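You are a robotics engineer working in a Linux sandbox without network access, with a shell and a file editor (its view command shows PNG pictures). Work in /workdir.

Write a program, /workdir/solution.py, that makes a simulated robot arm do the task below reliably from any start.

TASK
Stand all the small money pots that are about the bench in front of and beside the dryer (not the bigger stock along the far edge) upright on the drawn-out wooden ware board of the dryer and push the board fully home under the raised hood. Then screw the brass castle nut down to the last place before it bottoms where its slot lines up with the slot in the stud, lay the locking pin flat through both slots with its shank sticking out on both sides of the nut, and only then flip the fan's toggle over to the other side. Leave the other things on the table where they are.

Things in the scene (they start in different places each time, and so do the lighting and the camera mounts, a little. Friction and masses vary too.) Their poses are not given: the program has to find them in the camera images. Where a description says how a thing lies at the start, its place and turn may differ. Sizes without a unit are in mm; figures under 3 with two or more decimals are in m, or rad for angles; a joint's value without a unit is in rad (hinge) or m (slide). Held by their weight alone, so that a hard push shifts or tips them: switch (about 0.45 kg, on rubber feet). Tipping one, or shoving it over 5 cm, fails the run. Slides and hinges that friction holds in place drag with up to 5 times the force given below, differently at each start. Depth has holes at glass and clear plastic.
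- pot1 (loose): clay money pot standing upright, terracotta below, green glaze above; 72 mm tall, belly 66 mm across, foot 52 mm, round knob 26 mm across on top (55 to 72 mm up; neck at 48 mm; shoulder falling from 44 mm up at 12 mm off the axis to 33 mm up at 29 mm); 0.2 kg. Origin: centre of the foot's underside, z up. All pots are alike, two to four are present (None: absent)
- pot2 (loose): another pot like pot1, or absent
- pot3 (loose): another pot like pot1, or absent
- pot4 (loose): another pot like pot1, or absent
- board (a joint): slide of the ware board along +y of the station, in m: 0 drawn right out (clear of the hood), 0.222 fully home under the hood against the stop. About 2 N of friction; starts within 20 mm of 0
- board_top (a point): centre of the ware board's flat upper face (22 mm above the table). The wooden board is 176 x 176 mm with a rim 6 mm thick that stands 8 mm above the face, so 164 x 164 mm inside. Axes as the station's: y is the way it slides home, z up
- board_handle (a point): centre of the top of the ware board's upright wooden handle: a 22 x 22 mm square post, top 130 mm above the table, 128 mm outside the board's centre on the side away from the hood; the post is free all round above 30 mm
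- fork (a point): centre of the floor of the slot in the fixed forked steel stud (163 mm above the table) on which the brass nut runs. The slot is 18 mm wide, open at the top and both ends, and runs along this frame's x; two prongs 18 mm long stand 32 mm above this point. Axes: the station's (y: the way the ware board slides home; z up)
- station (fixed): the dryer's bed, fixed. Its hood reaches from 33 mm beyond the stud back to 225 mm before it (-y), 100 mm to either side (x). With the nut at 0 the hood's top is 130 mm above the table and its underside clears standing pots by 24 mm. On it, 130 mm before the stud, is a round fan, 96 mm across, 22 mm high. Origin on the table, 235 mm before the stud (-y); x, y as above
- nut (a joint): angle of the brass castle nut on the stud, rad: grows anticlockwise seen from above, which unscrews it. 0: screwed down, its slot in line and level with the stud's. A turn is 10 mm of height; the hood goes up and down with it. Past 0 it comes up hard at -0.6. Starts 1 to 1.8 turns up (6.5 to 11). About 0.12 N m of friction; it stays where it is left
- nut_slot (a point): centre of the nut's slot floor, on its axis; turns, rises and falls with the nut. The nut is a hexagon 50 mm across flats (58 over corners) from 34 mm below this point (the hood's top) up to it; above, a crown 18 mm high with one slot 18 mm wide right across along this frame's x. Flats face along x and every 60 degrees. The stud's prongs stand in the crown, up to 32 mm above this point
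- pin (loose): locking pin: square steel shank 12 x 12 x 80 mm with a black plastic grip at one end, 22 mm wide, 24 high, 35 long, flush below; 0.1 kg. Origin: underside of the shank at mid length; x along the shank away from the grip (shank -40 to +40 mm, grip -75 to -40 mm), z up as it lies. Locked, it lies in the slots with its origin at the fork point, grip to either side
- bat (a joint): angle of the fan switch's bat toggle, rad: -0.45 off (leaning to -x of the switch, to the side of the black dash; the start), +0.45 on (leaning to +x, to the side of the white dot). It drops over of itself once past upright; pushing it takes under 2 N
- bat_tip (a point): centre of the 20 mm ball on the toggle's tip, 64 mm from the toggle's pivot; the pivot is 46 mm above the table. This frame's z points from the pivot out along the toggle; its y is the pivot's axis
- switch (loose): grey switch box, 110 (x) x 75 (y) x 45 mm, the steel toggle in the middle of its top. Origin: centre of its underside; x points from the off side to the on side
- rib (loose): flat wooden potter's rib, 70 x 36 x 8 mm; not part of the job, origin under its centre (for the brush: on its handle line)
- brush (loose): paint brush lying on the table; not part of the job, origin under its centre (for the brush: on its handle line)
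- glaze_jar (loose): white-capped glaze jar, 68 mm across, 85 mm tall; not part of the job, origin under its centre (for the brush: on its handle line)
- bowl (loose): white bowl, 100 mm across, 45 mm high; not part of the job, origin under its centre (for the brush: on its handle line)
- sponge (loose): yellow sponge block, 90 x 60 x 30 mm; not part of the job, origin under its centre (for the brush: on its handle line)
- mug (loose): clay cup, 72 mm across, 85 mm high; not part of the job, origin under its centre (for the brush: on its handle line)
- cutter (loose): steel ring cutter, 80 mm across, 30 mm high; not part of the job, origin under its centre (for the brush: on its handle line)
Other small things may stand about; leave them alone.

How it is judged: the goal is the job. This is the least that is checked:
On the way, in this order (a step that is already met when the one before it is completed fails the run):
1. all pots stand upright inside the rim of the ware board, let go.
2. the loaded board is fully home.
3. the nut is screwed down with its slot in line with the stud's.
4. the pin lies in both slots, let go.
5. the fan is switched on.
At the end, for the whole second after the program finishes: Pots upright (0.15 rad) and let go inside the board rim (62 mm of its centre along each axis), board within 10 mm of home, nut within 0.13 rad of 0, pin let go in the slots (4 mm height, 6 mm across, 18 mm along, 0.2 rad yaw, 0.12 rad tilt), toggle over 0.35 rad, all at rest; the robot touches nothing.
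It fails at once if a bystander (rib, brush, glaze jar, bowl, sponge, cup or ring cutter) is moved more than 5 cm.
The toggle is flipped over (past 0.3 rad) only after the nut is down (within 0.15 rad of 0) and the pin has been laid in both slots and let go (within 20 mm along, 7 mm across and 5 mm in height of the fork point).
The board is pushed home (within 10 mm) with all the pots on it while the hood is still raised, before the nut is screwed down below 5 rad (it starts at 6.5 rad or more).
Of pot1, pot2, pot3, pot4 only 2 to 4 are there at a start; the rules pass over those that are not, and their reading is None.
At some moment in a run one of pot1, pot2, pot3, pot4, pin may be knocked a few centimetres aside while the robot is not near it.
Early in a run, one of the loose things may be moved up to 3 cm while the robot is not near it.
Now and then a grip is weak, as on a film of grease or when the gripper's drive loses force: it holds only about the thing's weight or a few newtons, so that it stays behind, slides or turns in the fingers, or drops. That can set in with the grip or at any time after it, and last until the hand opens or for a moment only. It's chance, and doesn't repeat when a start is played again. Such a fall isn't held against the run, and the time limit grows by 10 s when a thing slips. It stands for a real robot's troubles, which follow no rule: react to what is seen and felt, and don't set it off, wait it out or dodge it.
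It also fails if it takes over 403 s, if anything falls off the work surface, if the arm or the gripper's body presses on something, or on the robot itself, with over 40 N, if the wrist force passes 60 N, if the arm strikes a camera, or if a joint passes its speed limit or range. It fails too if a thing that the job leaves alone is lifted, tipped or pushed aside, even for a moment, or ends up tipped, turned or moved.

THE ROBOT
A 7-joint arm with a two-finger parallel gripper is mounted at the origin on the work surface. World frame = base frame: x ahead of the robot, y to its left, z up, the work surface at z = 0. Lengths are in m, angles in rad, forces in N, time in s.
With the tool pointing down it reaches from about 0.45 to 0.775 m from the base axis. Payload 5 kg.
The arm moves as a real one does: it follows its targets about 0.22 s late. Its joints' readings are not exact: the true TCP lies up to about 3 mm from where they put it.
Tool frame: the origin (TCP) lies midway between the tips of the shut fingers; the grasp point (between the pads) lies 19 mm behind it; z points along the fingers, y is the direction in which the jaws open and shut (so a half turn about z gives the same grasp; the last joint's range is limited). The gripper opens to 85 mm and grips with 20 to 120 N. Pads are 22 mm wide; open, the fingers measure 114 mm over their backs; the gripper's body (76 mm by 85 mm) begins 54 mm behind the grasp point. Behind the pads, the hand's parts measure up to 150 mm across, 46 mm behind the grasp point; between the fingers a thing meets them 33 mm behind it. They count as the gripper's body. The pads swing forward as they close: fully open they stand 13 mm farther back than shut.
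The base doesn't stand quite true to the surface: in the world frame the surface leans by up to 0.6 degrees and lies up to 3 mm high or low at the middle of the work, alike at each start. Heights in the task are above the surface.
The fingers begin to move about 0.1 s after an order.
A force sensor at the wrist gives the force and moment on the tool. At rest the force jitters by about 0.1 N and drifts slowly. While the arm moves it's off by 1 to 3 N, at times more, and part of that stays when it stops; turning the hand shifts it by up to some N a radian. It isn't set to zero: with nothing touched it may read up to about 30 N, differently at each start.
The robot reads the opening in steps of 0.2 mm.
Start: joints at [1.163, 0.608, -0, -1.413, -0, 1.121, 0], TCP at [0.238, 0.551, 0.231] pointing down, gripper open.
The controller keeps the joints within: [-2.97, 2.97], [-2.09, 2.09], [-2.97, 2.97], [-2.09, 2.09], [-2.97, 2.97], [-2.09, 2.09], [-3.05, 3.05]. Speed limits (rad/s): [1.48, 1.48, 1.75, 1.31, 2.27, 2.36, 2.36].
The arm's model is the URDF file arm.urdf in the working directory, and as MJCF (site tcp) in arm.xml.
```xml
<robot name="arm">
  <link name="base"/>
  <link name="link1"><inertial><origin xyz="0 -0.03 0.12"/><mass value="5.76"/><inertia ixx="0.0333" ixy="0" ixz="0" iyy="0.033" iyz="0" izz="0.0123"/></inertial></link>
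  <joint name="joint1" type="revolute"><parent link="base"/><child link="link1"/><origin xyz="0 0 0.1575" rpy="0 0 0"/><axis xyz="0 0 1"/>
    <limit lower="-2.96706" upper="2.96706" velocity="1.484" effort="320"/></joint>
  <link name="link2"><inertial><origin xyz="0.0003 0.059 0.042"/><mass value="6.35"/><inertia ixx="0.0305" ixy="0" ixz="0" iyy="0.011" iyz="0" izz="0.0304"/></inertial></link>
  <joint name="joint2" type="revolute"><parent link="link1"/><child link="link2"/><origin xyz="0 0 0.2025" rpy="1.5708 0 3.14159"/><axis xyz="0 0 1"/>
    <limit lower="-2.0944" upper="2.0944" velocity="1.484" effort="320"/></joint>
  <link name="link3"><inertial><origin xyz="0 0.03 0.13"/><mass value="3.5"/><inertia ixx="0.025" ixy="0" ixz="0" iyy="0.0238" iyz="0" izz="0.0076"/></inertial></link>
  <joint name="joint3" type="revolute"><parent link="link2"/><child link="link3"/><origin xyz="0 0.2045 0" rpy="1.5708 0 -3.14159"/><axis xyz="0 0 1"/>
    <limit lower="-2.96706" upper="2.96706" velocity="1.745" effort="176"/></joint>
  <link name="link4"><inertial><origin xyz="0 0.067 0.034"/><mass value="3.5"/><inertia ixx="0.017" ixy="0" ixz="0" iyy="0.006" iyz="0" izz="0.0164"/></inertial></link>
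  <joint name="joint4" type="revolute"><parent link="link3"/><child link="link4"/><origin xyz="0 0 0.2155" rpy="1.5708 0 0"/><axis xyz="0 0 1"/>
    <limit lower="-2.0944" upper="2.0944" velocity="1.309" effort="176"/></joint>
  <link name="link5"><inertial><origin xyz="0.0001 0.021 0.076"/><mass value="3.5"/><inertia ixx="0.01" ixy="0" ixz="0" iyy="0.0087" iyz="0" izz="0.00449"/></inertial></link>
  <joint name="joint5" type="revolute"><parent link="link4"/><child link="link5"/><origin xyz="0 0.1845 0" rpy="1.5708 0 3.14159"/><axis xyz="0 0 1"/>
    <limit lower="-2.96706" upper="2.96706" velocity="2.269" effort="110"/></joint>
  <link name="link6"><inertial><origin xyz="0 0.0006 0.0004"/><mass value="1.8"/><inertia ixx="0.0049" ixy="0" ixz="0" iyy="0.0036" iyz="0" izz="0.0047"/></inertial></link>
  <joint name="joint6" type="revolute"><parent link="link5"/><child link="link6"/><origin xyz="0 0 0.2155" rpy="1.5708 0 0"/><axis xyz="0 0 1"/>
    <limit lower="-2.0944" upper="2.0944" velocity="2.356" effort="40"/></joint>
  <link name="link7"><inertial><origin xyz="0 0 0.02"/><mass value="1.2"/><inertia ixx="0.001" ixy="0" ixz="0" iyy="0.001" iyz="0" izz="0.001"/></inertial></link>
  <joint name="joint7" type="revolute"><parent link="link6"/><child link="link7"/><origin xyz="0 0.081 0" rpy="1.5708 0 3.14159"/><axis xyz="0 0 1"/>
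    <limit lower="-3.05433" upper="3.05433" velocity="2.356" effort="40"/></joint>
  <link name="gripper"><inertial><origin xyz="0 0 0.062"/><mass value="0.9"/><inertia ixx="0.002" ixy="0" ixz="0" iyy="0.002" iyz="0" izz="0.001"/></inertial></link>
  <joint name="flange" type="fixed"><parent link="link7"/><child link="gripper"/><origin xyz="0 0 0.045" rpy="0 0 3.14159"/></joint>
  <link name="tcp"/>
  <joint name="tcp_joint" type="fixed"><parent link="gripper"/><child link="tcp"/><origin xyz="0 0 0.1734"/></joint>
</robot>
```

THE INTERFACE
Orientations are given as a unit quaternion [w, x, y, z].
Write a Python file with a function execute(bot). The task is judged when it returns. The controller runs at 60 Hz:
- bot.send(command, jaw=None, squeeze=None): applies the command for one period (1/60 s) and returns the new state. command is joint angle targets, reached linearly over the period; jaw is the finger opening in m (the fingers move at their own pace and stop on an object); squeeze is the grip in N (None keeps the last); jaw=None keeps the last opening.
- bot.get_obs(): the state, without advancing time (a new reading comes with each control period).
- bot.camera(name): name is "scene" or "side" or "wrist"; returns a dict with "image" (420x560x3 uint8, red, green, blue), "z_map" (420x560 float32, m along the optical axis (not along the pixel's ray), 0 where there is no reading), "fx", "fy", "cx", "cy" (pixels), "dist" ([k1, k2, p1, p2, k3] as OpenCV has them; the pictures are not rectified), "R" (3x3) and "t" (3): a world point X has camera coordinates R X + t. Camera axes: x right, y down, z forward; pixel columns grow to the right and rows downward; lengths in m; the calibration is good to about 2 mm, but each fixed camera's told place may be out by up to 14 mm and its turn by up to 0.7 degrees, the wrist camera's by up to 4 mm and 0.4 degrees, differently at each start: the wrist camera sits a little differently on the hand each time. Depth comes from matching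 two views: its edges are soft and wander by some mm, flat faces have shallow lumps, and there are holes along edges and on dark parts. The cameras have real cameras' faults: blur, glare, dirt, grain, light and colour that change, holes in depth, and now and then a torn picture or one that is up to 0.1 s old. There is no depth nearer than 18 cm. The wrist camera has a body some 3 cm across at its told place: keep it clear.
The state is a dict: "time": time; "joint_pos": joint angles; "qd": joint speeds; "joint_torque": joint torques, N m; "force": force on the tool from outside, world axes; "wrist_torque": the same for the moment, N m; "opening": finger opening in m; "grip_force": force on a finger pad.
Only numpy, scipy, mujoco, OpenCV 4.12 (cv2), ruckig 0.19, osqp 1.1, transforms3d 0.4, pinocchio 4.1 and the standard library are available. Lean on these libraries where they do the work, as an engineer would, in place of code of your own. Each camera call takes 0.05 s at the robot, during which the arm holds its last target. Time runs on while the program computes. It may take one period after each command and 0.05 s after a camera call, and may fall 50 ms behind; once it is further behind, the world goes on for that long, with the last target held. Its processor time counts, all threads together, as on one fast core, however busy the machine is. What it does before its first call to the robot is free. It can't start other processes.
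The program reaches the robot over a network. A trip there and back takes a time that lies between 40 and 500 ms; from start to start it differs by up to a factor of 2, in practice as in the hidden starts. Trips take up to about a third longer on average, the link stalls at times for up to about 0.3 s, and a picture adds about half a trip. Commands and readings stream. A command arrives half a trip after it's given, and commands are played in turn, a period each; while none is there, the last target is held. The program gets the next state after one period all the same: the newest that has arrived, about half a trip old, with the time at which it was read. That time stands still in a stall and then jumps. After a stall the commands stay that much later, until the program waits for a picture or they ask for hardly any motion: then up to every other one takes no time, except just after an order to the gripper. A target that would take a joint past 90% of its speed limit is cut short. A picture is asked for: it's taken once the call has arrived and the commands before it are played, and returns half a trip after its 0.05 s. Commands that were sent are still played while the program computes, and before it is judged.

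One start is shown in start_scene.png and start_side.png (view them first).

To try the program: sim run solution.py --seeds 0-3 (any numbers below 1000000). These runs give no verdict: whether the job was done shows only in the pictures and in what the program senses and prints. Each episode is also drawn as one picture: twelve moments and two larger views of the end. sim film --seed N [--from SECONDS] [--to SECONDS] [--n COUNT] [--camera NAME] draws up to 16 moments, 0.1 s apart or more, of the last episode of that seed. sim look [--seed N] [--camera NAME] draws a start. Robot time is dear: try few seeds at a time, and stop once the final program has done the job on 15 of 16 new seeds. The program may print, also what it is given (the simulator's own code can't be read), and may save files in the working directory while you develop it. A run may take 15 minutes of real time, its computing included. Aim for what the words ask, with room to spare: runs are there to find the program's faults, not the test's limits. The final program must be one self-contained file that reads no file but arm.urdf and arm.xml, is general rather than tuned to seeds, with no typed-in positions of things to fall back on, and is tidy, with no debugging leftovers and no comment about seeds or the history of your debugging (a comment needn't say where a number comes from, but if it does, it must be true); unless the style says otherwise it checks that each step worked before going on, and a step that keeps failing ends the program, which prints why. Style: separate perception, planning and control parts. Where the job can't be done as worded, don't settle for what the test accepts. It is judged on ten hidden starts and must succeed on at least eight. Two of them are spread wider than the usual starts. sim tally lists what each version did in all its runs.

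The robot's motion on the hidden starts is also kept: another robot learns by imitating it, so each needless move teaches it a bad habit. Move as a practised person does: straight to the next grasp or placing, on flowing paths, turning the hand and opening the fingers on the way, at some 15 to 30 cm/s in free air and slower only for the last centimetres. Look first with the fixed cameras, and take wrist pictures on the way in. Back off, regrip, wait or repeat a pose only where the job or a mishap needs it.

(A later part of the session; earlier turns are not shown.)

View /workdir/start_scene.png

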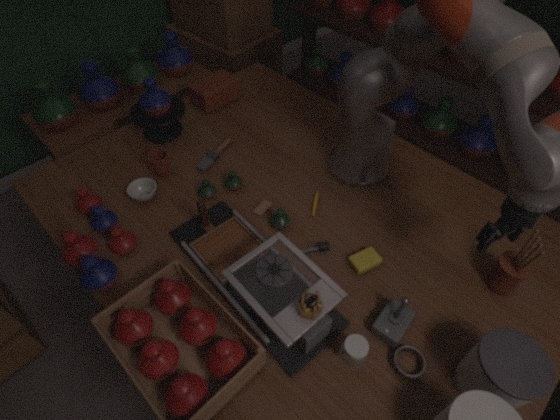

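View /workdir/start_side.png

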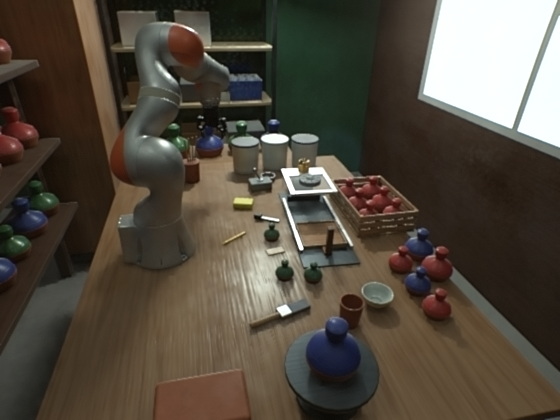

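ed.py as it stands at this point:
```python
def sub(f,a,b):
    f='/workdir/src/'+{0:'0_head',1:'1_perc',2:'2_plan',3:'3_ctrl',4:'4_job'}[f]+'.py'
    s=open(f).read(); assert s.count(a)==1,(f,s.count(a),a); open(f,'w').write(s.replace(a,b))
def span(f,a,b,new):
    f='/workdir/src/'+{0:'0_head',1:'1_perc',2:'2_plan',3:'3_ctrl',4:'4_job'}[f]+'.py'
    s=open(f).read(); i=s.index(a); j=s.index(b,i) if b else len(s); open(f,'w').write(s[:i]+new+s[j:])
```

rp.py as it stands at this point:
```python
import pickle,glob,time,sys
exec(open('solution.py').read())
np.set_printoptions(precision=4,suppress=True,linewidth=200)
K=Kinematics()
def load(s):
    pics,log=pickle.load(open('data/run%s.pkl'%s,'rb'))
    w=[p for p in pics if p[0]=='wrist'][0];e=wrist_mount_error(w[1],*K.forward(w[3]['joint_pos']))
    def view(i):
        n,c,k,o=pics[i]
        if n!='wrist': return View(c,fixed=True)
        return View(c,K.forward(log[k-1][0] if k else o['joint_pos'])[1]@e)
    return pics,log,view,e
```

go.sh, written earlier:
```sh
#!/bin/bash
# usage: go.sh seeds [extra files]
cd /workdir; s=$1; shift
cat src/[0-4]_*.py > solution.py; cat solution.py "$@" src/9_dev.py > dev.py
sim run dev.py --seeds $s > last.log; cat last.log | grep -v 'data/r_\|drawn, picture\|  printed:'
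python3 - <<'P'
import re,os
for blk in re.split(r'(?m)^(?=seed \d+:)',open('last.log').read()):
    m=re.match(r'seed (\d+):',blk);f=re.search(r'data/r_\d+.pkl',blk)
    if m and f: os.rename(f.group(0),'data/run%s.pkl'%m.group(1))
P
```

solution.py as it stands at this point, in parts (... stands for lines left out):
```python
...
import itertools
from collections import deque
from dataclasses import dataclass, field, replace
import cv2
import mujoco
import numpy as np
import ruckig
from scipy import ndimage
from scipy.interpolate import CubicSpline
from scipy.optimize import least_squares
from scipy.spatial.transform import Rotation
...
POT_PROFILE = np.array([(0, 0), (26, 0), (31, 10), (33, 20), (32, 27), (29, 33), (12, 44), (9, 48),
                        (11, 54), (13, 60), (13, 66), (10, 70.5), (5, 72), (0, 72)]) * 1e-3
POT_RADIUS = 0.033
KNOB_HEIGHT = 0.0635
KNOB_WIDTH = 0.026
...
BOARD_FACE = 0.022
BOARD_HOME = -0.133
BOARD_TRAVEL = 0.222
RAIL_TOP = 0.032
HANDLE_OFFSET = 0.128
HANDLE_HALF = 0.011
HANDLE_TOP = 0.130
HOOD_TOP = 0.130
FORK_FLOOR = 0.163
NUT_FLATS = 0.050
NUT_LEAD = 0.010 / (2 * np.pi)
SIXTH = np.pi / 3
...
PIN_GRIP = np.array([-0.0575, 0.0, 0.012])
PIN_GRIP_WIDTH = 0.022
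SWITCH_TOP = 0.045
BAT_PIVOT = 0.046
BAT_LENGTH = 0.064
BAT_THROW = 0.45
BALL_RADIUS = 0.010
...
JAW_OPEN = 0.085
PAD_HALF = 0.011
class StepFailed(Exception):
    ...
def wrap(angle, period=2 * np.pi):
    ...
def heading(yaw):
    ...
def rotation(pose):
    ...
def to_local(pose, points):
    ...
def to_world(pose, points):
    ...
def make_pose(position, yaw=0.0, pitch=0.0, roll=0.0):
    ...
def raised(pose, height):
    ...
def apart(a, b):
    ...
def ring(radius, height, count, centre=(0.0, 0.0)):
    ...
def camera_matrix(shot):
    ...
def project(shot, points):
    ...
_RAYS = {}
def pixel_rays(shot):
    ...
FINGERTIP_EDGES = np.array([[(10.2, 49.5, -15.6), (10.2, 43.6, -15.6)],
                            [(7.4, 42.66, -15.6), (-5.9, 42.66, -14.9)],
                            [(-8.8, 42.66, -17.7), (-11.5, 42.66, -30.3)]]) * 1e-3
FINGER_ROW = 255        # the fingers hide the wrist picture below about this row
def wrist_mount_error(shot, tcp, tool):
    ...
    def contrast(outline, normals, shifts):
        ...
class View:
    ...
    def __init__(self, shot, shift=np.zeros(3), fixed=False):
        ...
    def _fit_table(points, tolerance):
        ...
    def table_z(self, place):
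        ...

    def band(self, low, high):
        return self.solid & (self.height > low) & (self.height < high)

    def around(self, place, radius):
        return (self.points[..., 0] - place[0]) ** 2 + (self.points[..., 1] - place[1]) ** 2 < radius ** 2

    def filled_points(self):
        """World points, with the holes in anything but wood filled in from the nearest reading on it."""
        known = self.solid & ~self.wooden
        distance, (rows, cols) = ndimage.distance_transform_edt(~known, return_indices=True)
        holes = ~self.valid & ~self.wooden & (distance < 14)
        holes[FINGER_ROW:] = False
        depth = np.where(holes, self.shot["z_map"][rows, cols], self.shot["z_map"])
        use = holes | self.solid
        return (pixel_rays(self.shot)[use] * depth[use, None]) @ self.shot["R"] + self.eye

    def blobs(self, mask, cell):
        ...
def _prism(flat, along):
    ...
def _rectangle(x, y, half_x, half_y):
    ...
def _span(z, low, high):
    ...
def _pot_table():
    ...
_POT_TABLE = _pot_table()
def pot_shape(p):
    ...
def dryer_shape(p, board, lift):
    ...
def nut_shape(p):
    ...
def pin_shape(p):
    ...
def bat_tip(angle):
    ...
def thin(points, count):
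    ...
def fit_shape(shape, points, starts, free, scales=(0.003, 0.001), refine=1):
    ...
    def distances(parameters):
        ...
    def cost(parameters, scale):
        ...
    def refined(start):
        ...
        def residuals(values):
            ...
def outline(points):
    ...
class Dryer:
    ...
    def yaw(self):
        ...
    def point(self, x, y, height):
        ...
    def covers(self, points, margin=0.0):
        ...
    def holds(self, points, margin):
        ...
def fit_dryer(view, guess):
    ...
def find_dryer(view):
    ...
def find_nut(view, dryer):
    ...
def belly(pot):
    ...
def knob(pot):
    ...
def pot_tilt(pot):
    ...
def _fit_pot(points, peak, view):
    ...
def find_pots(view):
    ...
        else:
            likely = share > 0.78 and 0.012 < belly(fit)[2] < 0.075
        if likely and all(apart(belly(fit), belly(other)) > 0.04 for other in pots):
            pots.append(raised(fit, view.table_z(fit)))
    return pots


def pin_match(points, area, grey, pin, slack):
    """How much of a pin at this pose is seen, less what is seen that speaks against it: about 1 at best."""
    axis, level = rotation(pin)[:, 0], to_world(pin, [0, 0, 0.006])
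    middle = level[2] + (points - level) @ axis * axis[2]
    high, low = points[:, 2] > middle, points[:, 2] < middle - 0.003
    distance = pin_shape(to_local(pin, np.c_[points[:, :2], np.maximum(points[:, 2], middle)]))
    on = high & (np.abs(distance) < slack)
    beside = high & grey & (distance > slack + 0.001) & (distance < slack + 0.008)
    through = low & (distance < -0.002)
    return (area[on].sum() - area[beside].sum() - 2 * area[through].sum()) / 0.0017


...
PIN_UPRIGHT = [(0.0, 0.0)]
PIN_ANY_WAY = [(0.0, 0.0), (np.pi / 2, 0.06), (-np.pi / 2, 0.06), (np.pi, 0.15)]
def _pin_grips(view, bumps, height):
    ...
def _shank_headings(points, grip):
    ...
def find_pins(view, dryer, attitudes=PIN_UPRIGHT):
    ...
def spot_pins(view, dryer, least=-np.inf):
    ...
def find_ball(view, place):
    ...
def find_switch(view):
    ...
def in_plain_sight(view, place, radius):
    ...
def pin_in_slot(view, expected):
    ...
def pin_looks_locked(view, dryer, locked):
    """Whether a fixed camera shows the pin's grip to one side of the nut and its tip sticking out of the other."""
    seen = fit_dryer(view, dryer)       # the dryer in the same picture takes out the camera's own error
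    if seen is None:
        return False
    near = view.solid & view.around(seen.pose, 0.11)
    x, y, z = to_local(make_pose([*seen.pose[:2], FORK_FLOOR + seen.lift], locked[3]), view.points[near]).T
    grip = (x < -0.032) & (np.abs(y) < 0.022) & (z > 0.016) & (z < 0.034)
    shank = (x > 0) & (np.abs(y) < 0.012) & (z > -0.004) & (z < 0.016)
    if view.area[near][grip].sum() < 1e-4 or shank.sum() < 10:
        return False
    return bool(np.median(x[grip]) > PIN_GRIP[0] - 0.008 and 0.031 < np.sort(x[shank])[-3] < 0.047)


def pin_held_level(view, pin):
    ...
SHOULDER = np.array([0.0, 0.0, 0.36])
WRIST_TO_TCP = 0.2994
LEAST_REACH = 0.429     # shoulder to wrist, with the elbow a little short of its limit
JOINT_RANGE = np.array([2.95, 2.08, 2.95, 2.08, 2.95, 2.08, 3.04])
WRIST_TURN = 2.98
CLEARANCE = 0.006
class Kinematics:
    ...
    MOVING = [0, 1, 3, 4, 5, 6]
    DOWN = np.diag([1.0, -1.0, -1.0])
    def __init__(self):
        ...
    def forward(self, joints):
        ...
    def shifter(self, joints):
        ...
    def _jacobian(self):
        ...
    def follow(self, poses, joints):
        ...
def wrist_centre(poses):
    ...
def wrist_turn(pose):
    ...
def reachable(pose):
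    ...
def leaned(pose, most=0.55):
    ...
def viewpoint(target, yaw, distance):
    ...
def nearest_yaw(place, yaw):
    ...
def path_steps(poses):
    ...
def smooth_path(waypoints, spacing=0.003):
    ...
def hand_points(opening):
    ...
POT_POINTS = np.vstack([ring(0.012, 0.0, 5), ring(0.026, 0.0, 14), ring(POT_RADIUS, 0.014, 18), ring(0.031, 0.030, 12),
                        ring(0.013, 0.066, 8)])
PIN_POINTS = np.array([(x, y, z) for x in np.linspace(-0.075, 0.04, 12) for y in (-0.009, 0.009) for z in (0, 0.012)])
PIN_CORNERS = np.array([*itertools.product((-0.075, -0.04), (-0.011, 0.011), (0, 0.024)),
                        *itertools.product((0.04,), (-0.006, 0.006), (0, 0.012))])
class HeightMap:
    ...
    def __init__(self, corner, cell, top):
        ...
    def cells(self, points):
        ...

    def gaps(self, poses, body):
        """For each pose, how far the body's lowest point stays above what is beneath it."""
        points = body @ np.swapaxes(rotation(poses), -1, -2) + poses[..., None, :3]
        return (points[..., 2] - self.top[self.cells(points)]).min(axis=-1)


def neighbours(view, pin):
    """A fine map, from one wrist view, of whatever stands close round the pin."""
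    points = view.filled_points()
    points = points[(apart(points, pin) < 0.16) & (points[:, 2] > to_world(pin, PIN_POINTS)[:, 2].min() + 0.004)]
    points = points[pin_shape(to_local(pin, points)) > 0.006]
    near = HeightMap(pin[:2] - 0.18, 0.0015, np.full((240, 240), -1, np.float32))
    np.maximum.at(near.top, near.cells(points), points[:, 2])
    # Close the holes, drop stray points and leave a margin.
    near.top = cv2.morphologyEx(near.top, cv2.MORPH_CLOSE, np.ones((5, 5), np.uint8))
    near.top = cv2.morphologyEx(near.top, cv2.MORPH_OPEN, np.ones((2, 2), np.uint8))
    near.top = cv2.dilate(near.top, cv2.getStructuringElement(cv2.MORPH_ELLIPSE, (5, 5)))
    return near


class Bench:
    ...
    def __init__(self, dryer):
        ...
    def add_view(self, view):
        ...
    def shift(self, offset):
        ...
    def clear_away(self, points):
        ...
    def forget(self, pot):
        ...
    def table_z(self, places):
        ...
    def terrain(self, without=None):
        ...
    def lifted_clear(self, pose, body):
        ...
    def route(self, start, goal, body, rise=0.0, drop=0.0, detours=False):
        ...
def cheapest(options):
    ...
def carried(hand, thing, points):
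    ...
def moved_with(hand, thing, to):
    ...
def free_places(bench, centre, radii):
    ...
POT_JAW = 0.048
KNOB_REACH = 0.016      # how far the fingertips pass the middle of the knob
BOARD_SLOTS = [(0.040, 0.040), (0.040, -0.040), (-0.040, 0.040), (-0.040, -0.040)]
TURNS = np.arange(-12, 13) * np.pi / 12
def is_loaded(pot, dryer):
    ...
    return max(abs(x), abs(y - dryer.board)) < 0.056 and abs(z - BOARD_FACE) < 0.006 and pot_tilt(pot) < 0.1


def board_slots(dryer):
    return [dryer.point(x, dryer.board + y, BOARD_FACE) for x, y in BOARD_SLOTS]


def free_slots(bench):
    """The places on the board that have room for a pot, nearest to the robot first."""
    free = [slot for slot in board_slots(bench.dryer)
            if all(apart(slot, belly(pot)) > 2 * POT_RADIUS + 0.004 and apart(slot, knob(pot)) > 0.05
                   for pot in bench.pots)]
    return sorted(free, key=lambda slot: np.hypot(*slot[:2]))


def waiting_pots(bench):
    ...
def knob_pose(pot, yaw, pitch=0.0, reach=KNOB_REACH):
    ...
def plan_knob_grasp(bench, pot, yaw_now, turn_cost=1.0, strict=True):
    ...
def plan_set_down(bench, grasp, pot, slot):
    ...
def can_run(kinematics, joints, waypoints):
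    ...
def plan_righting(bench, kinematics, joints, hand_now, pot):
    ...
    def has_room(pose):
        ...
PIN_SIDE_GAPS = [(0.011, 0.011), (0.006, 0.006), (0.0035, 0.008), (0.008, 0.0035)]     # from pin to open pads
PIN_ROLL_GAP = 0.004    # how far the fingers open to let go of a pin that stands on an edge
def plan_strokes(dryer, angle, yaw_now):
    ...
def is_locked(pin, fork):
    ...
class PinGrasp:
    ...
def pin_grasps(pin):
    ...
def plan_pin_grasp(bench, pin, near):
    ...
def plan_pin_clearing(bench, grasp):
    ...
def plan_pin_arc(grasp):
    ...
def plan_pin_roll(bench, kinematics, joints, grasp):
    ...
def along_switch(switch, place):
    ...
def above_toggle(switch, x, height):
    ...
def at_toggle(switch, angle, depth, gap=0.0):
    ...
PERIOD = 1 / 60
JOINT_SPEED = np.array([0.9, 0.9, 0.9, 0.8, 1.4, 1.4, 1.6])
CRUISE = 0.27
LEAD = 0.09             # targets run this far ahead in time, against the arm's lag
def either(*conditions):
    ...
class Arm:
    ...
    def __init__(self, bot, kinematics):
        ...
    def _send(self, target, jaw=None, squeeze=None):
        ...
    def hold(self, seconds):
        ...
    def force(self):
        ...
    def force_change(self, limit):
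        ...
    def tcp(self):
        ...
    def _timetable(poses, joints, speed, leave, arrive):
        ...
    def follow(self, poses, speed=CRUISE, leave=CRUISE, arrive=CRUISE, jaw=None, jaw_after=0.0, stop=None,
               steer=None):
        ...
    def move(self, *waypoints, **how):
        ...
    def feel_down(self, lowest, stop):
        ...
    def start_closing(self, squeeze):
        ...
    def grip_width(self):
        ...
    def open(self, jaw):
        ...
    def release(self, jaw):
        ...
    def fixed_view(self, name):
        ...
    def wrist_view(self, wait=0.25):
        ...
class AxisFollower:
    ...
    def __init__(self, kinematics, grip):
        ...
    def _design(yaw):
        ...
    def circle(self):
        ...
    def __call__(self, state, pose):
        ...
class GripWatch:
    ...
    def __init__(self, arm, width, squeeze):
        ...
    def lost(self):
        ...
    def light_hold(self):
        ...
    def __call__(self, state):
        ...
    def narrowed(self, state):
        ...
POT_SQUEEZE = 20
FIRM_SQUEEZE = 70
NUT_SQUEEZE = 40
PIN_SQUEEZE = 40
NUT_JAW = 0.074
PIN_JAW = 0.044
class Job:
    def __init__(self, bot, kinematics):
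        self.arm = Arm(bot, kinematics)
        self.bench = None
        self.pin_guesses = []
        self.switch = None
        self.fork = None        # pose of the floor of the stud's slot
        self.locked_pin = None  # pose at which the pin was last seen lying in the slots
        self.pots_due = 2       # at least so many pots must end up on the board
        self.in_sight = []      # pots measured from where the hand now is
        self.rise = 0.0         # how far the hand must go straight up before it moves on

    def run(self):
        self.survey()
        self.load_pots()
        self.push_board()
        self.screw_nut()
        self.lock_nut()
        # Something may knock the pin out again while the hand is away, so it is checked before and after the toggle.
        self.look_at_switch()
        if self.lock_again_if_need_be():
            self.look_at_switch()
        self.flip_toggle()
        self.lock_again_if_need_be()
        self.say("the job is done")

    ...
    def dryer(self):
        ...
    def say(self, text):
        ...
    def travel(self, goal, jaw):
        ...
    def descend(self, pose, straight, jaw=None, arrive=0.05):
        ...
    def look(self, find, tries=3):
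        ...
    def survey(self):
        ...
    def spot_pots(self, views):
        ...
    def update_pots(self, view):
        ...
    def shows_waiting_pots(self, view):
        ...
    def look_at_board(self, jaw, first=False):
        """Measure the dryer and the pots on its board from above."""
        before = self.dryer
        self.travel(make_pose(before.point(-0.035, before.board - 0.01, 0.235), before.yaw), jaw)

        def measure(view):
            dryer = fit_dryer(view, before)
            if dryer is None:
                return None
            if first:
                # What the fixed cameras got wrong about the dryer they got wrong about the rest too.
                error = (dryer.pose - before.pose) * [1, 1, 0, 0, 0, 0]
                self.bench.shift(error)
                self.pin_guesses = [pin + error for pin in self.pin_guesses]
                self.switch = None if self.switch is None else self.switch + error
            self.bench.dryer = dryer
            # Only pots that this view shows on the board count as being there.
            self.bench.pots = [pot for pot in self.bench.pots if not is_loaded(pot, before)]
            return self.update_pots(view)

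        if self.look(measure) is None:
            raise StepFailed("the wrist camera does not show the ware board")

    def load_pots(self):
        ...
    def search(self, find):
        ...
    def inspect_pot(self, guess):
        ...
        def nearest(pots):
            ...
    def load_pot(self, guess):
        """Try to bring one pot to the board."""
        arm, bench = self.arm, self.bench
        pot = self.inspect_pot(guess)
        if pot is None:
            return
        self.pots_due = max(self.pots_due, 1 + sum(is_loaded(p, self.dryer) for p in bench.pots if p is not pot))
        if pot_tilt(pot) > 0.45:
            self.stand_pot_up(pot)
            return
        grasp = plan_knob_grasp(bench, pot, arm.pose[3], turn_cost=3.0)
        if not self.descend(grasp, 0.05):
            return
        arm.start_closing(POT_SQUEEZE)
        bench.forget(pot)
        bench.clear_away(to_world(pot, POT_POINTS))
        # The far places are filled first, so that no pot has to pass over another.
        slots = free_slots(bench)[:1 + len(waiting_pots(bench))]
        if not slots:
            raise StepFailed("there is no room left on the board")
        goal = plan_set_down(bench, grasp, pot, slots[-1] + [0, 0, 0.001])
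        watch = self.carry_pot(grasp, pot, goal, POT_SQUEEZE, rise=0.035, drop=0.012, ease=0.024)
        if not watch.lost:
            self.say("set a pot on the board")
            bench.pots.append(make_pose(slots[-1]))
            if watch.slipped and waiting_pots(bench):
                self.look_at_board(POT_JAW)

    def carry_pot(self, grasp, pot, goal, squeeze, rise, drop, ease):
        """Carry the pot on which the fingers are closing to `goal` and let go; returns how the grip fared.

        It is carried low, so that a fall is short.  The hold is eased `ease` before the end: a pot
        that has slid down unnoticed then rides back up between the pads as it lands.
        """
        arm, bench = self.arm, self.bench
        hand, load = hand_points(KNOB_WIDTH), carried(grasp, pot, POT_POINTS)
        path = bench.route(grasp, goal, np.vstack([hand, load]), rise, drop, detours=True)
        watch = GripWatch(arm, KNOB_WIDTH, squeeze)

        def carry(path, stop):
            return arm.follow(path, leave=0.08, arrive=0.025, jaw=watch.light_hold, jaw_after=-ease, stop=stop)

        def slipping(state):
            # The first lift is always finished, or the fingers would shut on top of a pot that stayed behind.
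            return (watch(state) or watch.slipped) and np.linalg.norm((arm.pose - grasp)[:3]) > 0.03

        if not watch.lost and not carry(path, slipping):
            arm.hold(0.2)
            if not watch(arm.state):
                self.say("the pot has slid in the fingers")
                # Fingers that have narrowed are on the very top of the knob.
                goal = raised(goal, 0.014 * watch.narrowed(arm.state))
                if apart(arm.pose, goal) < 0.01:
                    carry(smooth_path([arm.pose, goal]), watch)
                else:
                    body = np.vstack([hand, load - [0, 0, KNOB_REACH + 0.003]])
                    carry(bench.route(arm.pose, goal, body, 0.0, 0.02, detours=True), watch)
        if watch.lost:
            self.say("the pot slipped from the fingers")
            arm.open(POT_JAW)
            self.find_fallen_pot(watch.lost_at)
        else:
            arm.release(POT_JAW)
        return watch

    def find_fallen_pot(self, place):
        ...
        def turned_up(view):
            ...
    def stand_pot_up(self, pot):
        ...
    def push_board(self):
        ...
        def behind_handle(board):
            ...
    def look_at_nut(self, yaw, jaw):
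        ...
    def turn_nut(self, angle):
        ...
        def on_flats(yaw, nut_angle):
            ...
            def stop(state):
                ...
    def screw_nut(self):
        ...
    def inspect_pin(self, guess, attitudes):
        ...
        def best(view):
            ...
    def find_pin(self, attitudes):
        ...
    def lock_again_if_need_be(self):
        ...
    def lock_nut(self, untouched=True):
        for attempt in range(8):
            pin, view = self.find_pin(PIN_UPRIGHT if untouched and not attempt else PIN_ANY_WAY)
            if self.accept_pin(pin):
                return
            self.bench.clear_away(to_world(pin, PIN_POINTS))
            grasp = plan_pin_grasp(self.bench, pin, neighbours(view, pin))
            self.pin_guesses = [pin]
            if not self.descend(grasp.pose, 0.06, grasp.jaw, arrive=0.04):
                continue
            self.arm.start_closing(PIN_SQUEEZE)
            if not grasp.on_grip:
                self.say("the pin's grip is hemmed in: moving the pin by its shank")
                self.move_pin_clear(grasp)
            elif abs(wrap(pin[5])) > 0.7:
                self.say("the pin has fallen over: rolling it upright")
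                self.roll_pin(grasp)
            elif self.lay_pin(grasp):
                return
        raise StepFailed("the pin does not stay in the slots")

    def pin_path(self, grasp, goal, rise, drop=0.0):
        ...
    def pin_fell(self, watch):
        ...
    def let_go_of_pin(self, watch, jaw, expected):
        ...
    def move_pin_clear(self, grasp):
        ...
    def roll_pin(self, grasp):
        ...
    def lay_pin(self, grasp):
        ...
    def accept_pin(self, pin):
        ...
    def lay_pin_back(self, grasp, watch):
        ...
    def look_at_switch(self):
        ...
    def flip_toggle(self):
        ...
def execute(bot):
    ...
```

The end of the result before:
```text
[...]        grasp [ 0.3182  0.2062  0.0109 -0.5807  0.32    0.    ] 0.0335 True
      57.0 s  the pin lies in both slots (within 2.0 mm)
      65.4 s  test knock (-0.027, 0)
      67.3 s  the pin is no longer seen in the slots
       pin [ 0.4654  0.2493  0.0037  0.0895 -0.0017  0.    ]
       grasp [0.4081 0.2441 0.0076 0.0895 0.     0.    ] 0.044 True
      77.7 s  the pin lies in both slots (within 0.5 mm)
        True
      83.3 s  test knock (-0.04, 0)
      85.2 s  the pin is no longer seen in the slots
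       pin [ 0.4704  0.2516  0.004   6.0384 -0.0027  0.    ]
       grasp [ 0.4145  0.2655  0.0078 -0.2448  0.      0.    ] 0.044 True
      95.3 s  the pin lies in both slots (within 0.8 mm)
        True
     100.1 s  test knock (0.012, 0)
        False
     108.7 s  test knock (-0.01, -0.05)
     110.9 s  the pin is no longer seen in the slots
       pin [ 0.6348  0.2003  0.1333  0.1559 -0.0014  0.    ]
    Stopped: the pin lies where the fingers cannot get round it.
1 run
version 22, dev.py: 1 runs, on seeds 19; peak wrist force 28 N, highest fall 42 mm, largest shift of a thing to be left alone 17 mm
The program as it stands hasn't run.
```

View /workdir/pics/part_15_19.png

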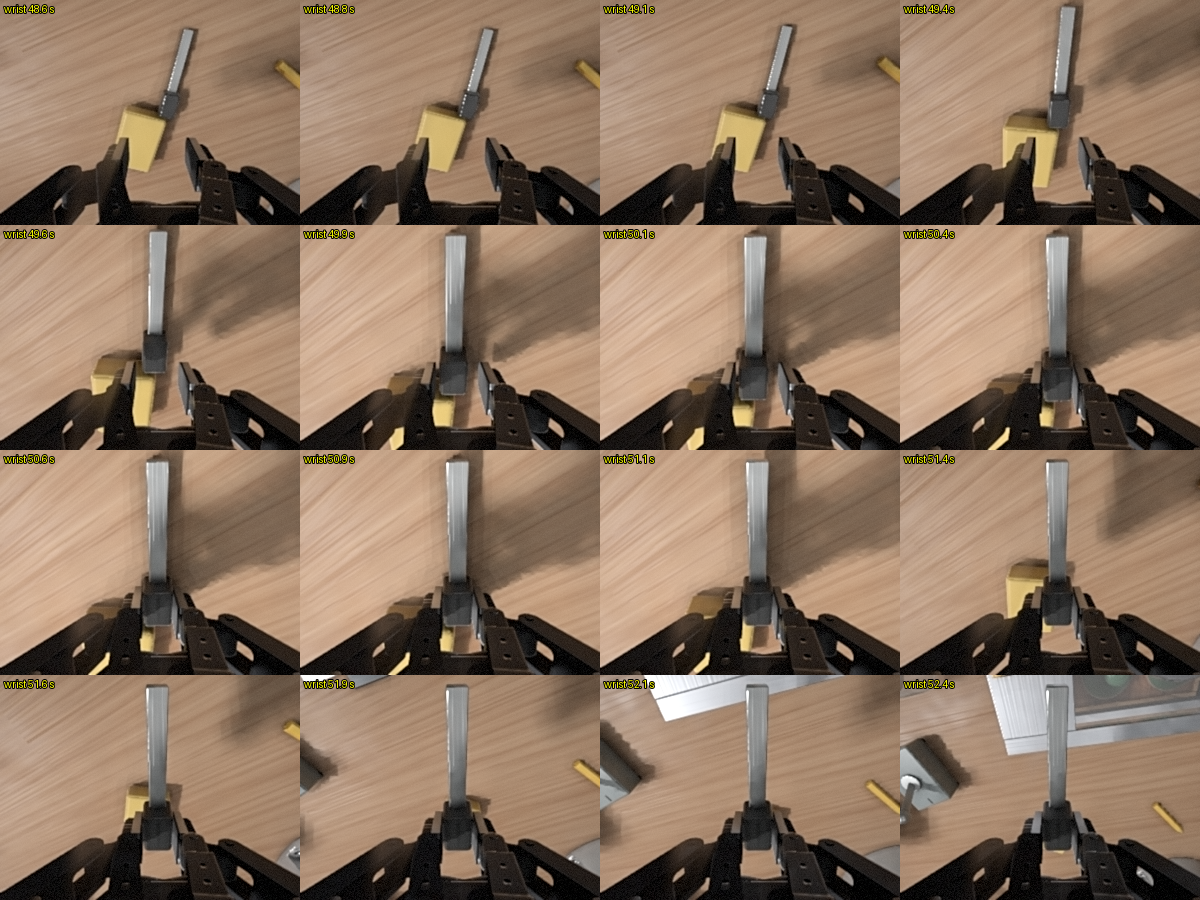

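```bash
cd /workdir && python3 - <<'E'
from ed import *
sub(1,'''    def filled_points(self):
        """World points, with the holes in anything but wood filled in from the nearest reading on it."""''','''    def filled_points(self, dryer):
        """World points, with the holes in anything but wood and the dryer filled in from the nearest reading."""''')
sub(1,'''        return (pixel_rays(self.shot)[use] * depth[use, None]) @ self.shot["R"] + self.eye
''','''        points = (pixel_rays(self.shot)[use] * depth[use, None]) @ self.shot["R"] + self.eye
        return points[~(holes[use] & dryer.covers(points) & (points[:, 2] > 0.1))]
''')
sub(2,'def neighbours(view, pin):','def neighbours(view, pin, dryer):')
sub(2,'view.filled_points()','view.filled_points(dryer)')
sub(4,'neighbours(view, pin))','neighbours(view, pin, self.dryer))')
E
cat src/[0-4]_*.py > solution.py; python3 - <<'E'
import rp
from rp import *
pics,log,view,e=load(19)
d=fit_dryer(view(3),find_dryer(view(0)));d=replace(d,board=BOARD_HOME,lift=0)
v=view(len(pics)-1);r=find_pins(v,d,PIN_ANY_WAY);print(r);pin=r[0][1];b=Bench(d);n=neighbours(v,pin,d)
for g in list(pin_grasps(pin))[:6]:
    h=hand_points(g.jaw);print(g.pose,g.jaw,n.gaps(g.pose,h),b.terrain().gaps(g.pose,h[h[:,2]>0.06]))
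im=cv2.applyColorMap(np.uint8(np.clip((n.top-0.12)/0.08,0,1)*255),cv2.COLORMAP_JET)[::-1,::-1]
cv2.imwrite('o.png',np.hstack([cv2.resize(im,(420,420),interpolation=0),pics[-1][1]['image'][...,::-1]]))
E
```

View /workdir/o.png

```text
[(np.float64(0.9771085578530687), array([ 0.6347,  0.2004,  0.1333,  0.1543, -0.0016,  0.    ])), (np.float64(0.5889458584222799), array([0.6356, 0.2078, 0.1409, 0.1025, 0.0876, 1.5708])), (np.float64(0.549338392184561), array([ 0.6386,  0.1935,  0.1408,  0.2319,  0.0871, -1.5708]))]
[0.5779 0.1915 0.1372 0.1543 0.     0.    ] 0.044 0.023598770093051724 0.05588402302178555
[0.5779 0.1915 0.1372 0.1543 0.     0.    ] 0.033999999999999996 0.02860498185071164 0.05588402302178555
[0.5783 0.1893 0.1372 0.1543 0.     0.    ] 0.0335 0.025155524205295376 0.05588402302178555
[0.5776 0.1938 0.1372 0.1543 0.     0.    ] 0.0335 0.030052763771144686 0.012363378714649015
[ 0.5791  0.1917  0.1394  0.1543 -0.2     0.    ] 0.044 0.03190778682215634 0.06892612186017422
[ 0.5791  0.1917  0.1394  0.1543 -0.2     0.    ] 0.033999999999999996 0.06838284506903491 0.06892612186017422
```

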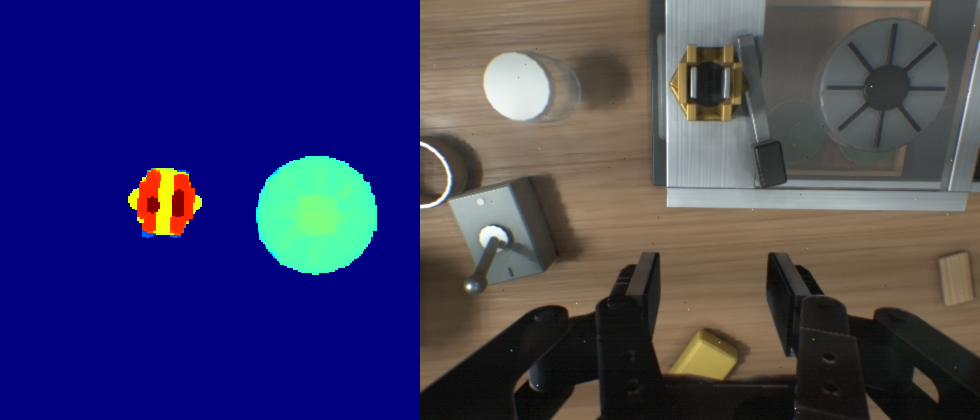

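```bash
cd /workdir && python3 - <<'E'
from rp import *
ims=[]
for s in (0,1,2,3,4,9,10,11,12,13,14,15,16,17,18,19,40,41,42,43):
    pics,log,view,e=load(s)
    d=fit_dryer(view(3),find_dryer(view(0)));init=find_pots(view(0))+find_pots(view(1));sl=np.array(board_slots(d))
    moved=[];off=[]
    for i,p in enumerate(pics):
        if p[0]!='wrist' or i<3: continue
        tcp=K.forward(p[3]['joint_pos'])[0]
        if apart(tcp,d.pose)<0.03:
            if apart(K.forward(pics[i-1][3]['joint_pos'])[0],d.pose)<0.03: ims.append(p[1]['image'][20:260,240:560,::-1].copy());cv2.putText(ims[-1],str(s),(5,25),0,.8,(255,0,255),2);break
            continue
        v=view(i)
        for q in find_pots(v):
            if not in_plain_sight(v,belly(q),.033): continue
            if d.covers(q[:3]): off.append(round(1000*apart(sl,q).min()))
            else:
                m=min(apart(q,o) for o in init)
                if m>0.02: moved.append((round(p[3]['time']),round(1000*m)))
    print(s,'off slot',off,'moved',moved)
while len(ims)%5: ims.append(ims[0]*0)
cv2.imwrite('o.png',np.vstack([np.hstack(ims[i:i+5]) for i in range(0,len(ims),5)]))
E
```

View /workdir/o.png

```text
0 off slot [1, 1, 1] moved []
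1 off slot [1, 2, 1, 0] moved []
2 off slot [0, 1, 1, 1] moved []
3 off slot [0, 1, 1, 1] moved []
4 off slot [1, 1, 1] moved [(5, 29), (20, 31)]
9 off slot [1, 0, 1] moved []
10 off slot [1, 0, 2, 10] moved []
11 off slot [1, 1, 14] moved []
12 off slot [1, 1, 0, 1] moved [(32, 79)]
13 off slot [1, 1, 1, 1] moved []
14 off slot [0, 1] moved []
15 off slot [1, 0, 1, 1] moved []
16 off slot [1, 1, 1, 1] moved [(7, 31)]
17 off slot [1, 1, 2, 0, 2, 1, 1] moved []
18 off slot [1, 46, 2] moved []
19 off slot [0, 1] moved []
40 off slot [16, 16, 12, 18] moved []
41 off slot [3, 2] moved [(15, 28)]
42 off slot [8, 1, 0, 1, 8] moved [(12, 59)]
43 off slot [0, 1, 14, 13, 27, 0, 1] moved []
```

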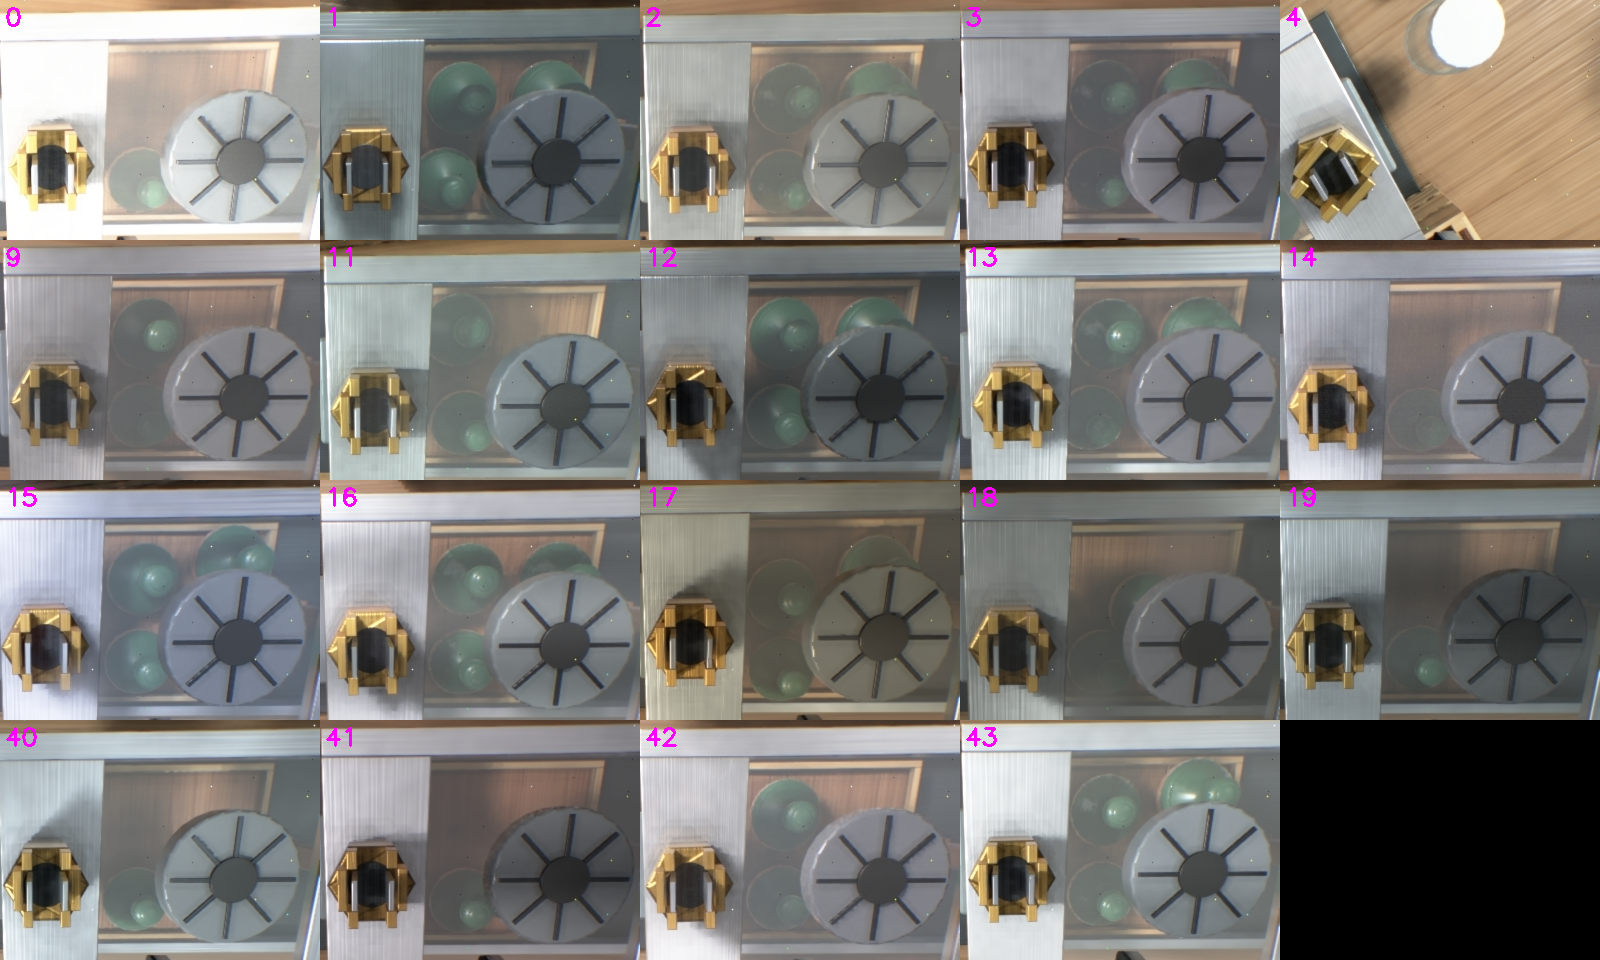

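```bash
cd /workdir && python3 - <<'E'
from rp import *
for s in (0,4,9,11,14,18,19,40,41,42):
    pics,log,view,e=load(s)
    d=fit_dryer(view(3),find_dryer(view(0)))
    idx=[i for i,p in enumerate(pics) if i>3 and p[0]!='wrist'][:2]
    if len(idx)<2: continue
    pots=[p for p in find_pots(view(idx[0]-1)) if d.covers(p[:3])]
    print(s,'nearest pot',[round(1000*min(apart(sl,p) for p in pots)) for sl in board_slots(d)])
    for i in idx:
        t=time.time();v=view(i);seen=fit_dryer(v,d);t=time.time()-t
        if seen is None: print('  ',pics[i][0],None);continue
        seen=replace(seen,board=d.board)
        print('  ',pics[i][0],'%.2f'%t,(seen.pose-d.pose)[[0,1,3]],[round(1e4*v.area[v.band(0.04,0.11)&v.around(sl,0.028)].sum(),1) for sl in board_slots(seen)])
E
```

```text
0 nearest pot [81, 80, 1, 1]
   scene 0.04 [ 0.008  -0.014  -0.0125] [np.float32(0.0), np.float32(0.0), np.float32(16.0), np.float32(15.8)]
   side 0.06 [ 0.0109 -0.011  -0.0089] [np.float32(0.0), np.float32(0.0), np.float32(13.1), np.float32(13.0)]
4 nearest pot [1, 80, 1, 1]
   scene 0.05 [ 0.005  -0.0086  0.0014] [np.float32(11.7), np.float32(0.0), np.float32(11.5), np.float32(19.0)]
   side 0.04 [ 0.0088 -0.0118 -0.0027] [np.float32(12.4), np.float32(0.0), np.float32(8.7), np.float32(15.5)]
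9 nearest pot [1, 80, 0, 1]
   scene 0.05 [-0.0036 -0.0088 -0.0059] [np.float32(19.1), np.float32(0.0), np.float32(17.7), np.float32(19.6)]
   side 0.03 [-0.0061  0.0067  0.0216] [np.float32(15.1), np.float32(0.5), np.float32(10.3), np.float32(11.2)]
11 nearest pot [14, 80, 1, 1]
   scene 0.05 [ 0.006  -0.0164 -0.0038] [np.float32(5.8), np.float32(0.0), np.float32(13.4), np.float32(18.0)]
   side None
14 nearest pot [81, 80, 1, 0]
   scene 0.04 [ 0.0016 -0.0086 -0.0055] [np.float32(0.2), np.float32(0.0), np.float32(15.0), np.float32(16.2)]
   side 0.04 [-0.0076 -0.0086  0.0056] [np.float32(0.0), np.float32(0.3), np.float32(14.2), np.float32(18.0)]
18 nearest pot [46, 51, 2, 1]
   scene 0.04 [ 0.0026 -0.0071 -0.0131] [np.float32(7.7), np.float32(0.1), np.float32(9.4), np.float32(16.8)]
   side 0.04 [ 0.0046  0.0026 -0.0027] [np.float32(0.2), np.float32(2.8), np.float32(9.9), np.float32(14.1)]
19 nearest pot [81, 80, 1, 0]
   scene 0.04 [-0.0013 -0.0067  0.005 ] [np.float32(0.1), np.float32(0.0), np.float32(17.3), np.float32(16.7)]
   side 0.04 [ 0.0041 -0.0035 -0.0051] [np.float32(0.2), np.float32(0.4), np.float32(10.5), np.float32(21.5)]
40 nearest pot [82, 62, 12, 18]
   scene 0.04 [ 0.0102 -0.006  -0.0086] [np.float32(0.2), np.float32(0.1), np.float32(10.7), np.float32(7.7)]
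   side 0.06 [ 0.0232 -0.0098 -0.0102] [np.float32(0.3), np.float32(0.0), np.float32(19.3), np.float32(14.2)]
41 nearest pot [82, 82, 3, 2]
   scene 0.04 [ 0.0067 -0.0095 -0.0112] [np.float32(0.0), np.float32(0.0), np.float32(16.5), np.float32(17.3)]
   side 0.04 [-0.0015 -0.0131  0.0054] [np.float32(0.0), np.float32(0.0), np.float32(9.6), np.float32(15.6)]
42 nearest pot [1, 81, 0, 8]
   scene 0.05 [ 0.0188 -0.0053 -0.013 ] [np.float32(18.2), np.float32(0.0), np.float32(16.5), np.float32(23.7)]
   side 0.05 [ 0.0081 -0.0162 -0.0011] [np.float32(13.2), np.float32(0.6), np.float32(14.5), np.float32(7.6)]
```

```bash
cd /workdir && python3 - <<'E'
from ed import *
sub(1,'''def pin_match(''','''def place_looks_taken(view, dryer, place):
    """Whether a fixed camera shows something standing at a place on the board."""
    seen = fit_dryer(view, dryer)       # the dryer in the same picture takes out the camera's own error
    if seen is None:
        return False
    there = view.around(to_world(seen.pose, to_local(dryer.pose, place)), 0.032)
    return bool(view.area[there & view.band(BOARD_FACE + 0.018, 0.11)].sum() > 1.5e-4)


def pin_match(''')
sub(1,'''    seen = fit_dryer(view, dryer)       # the dryer in the same picture takes out the camera's own error
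    if seen is None:
        return False
    near =''','''    seen = fit_dryer(view, dryer)
    if seen is None:
        return False
    near =''')
span(4,'''        arm.start_closing(POT_SQUEEZE)''','    def carry_pot','''        arm.start_closing(POT_SQUEEZE)
        # The far places are filled first, so that no pot has to pass over another.
        slots = free_slots(bench, without=pot)[:len(waiting_pots(bench))]
        if not slots:
            raise StepFailed("there is no room left on the board")
        if self.board_unseen and place_looks_taken(arm.fixed_view("scene"), self.dryer, slots[-1]):
            self.say("a pot has been knocked across the board")
            arm.release(POT_JAW)
            self.look_at_board(POT_JAW)
            return
        bench.forget(pot)
        bench.clear_away(to_world(pot, POT_POINTS))
        goal = plan_set_down(bench, grasp, pot, slots[-1] + [0, 0, 0.001])
        watch = self.carry_pot(grasp, pot, goal, POT_SQUEEZE, rise=0.035, drop=0.012, ease=0.024)
        if not watch.lost:
            self.say("set a pot on the board")
            bench.pots.append(make_pose(slots[-1]))
            self.board_unseen = True
            if watch.slipped and waiting_pots(bench):
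                self.look_at_board(POT_JAW)

''')
sub(4,'''            raise StepFailed("the wrist camera does not show the ware board")
''','''            raise StepFailed("the wrist camera does not show the ware board")
        self.board_unseen = False
''')
span(4,'        self.fork = None ','    def run(self)','''        self.fork = None            # pose of the floor of the stud's slot
        self.locked_pin = None      # pose at which the pin was last seen lying in the slots
        self.pots_due = 2           # at least so many pots must end up on the board
        self.in_sight = []          # pots measured from where the hand now is
        self.board_unseen = False   # a pot has been set down since the wrist camera last showed the board
        self.rise = 0.0             # how far the hand must go straight up before it moves on

''')
sub(2,'''def free_slots(bench):
    """The places on the board that have room for a pot, nearest to the robot first."""''','''def free_slots(bench, without=None):
    """The places on the board that have room for a pot once `without` is lifted, nearest to the robot first."""''')
sub(2,'''                   for pot in bench.pots)]''','''                   for pot in bench.pots if pot is not without)]''')
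E
./go.sh 18,10,11,44
```

```text
seed 18: ran (71.76 s, 1.69 s of it while the program computed)
  peaks (forces smoothed over 0.04 s; joint_speed as a share of its limit): {'wrist_N': 24.03, 'joint_speed': 0.68}
       0.0 s  found the dryer and 3 pots
      11.6 s  set a pot on the board
      18.4 s  set a pot on the board
      26.4 s  set a pot on the board
      27.8 s  3 pots stand on the board
      35.5 s  the board is home (within 0.2 mm)
      53.5 s  the nut is down with its slot in line (within 0.05 rad)
      63.3 s  the pin lies in both slots (within 0.8 mm)
      69.8 s  the fan is on (toggle at 0.44 rad)
      69.8 s  the job is done
seed 10: ran (78.73 s, 2.48 s of it while the program computed)
  peaks (forces smoothed over 0.04 s; joint_speed as a share of its limit): {'wrist_N': 22.87, 'joint_speed': 0.68}
       0.0 s  found the dryer and 4 pots
      12.1 s  set a pot on the board
      19.7 s  set a pot on the board
      26.9 s  set a pot on the board
      35.0 s  set a pot on the board
      37.3 s  4 pots stand on the board
      44.5 s  the board is home (within 0.1 mm)
      59.4 s  the nut is down with its slot in line (within 0.01 rad)
      69.8 s  the pin lies in both slots (within 0.7 mm)
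      76.6 s  the fan is on (toggle at 0.45 rad)
      76.6 s  the job is done
seed 11: ran (75.15 s, 1.84 s of it while the program computed)
  peaks (forces smoothed over 0.04 s; joint_speed as a share of its limit): {'wrist_N': 20.9, 'joint_speed': 0.68}
       0.0 s  found the dryer and 3 pots
      11.9 s  set a pot on the board
      19.1 s  set a pot on the board
      25.9 s  set a pot on the board
      27.4 s  3 pots stand on the board
      35.2 s  the board is home (within 0.7 mm)
      56.9 s  the nut is down with its slot in line (within 0.00 rad)
      66.9 s  the pin lies in both slots (within 1.3 mm)
      73.2 s  the fan is on (toggle at 0.45 rad)
      73.2 s  the job is done
seed 44: ran (63.07 s, 1.48 s of it while the program computed)
  peaks (forces smoothed over 0.04 s; joint_speed as a share of its limit): {'wrist_N': 19.49, 'joint_speed': 0.68}
       0.0 s  found the dryer and 2 pots
      11.5 s  set a pot on the board
      18.9 s  set a pot on the board
      20.5 s  2 pots stand on the board
      27.9 s  the board is home (within 0.2 mm)
      44.7 s  the nut is down with its slot in line (within 0.02 rad)
      54.6 s  the pin lies in both slots (within 2.1 mm)
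      61.1 s  the fan is on (toggle at 0.46 rad)
      61.1 s  the job is done
4 run
version 23, dev.py: 4 runs, on seeds 10-11,18,44; peak wrist force 24 N, highest fall 0 mm, largest shift of a thing to be left alone 0 mm
The program as it stands hasn't run.
```

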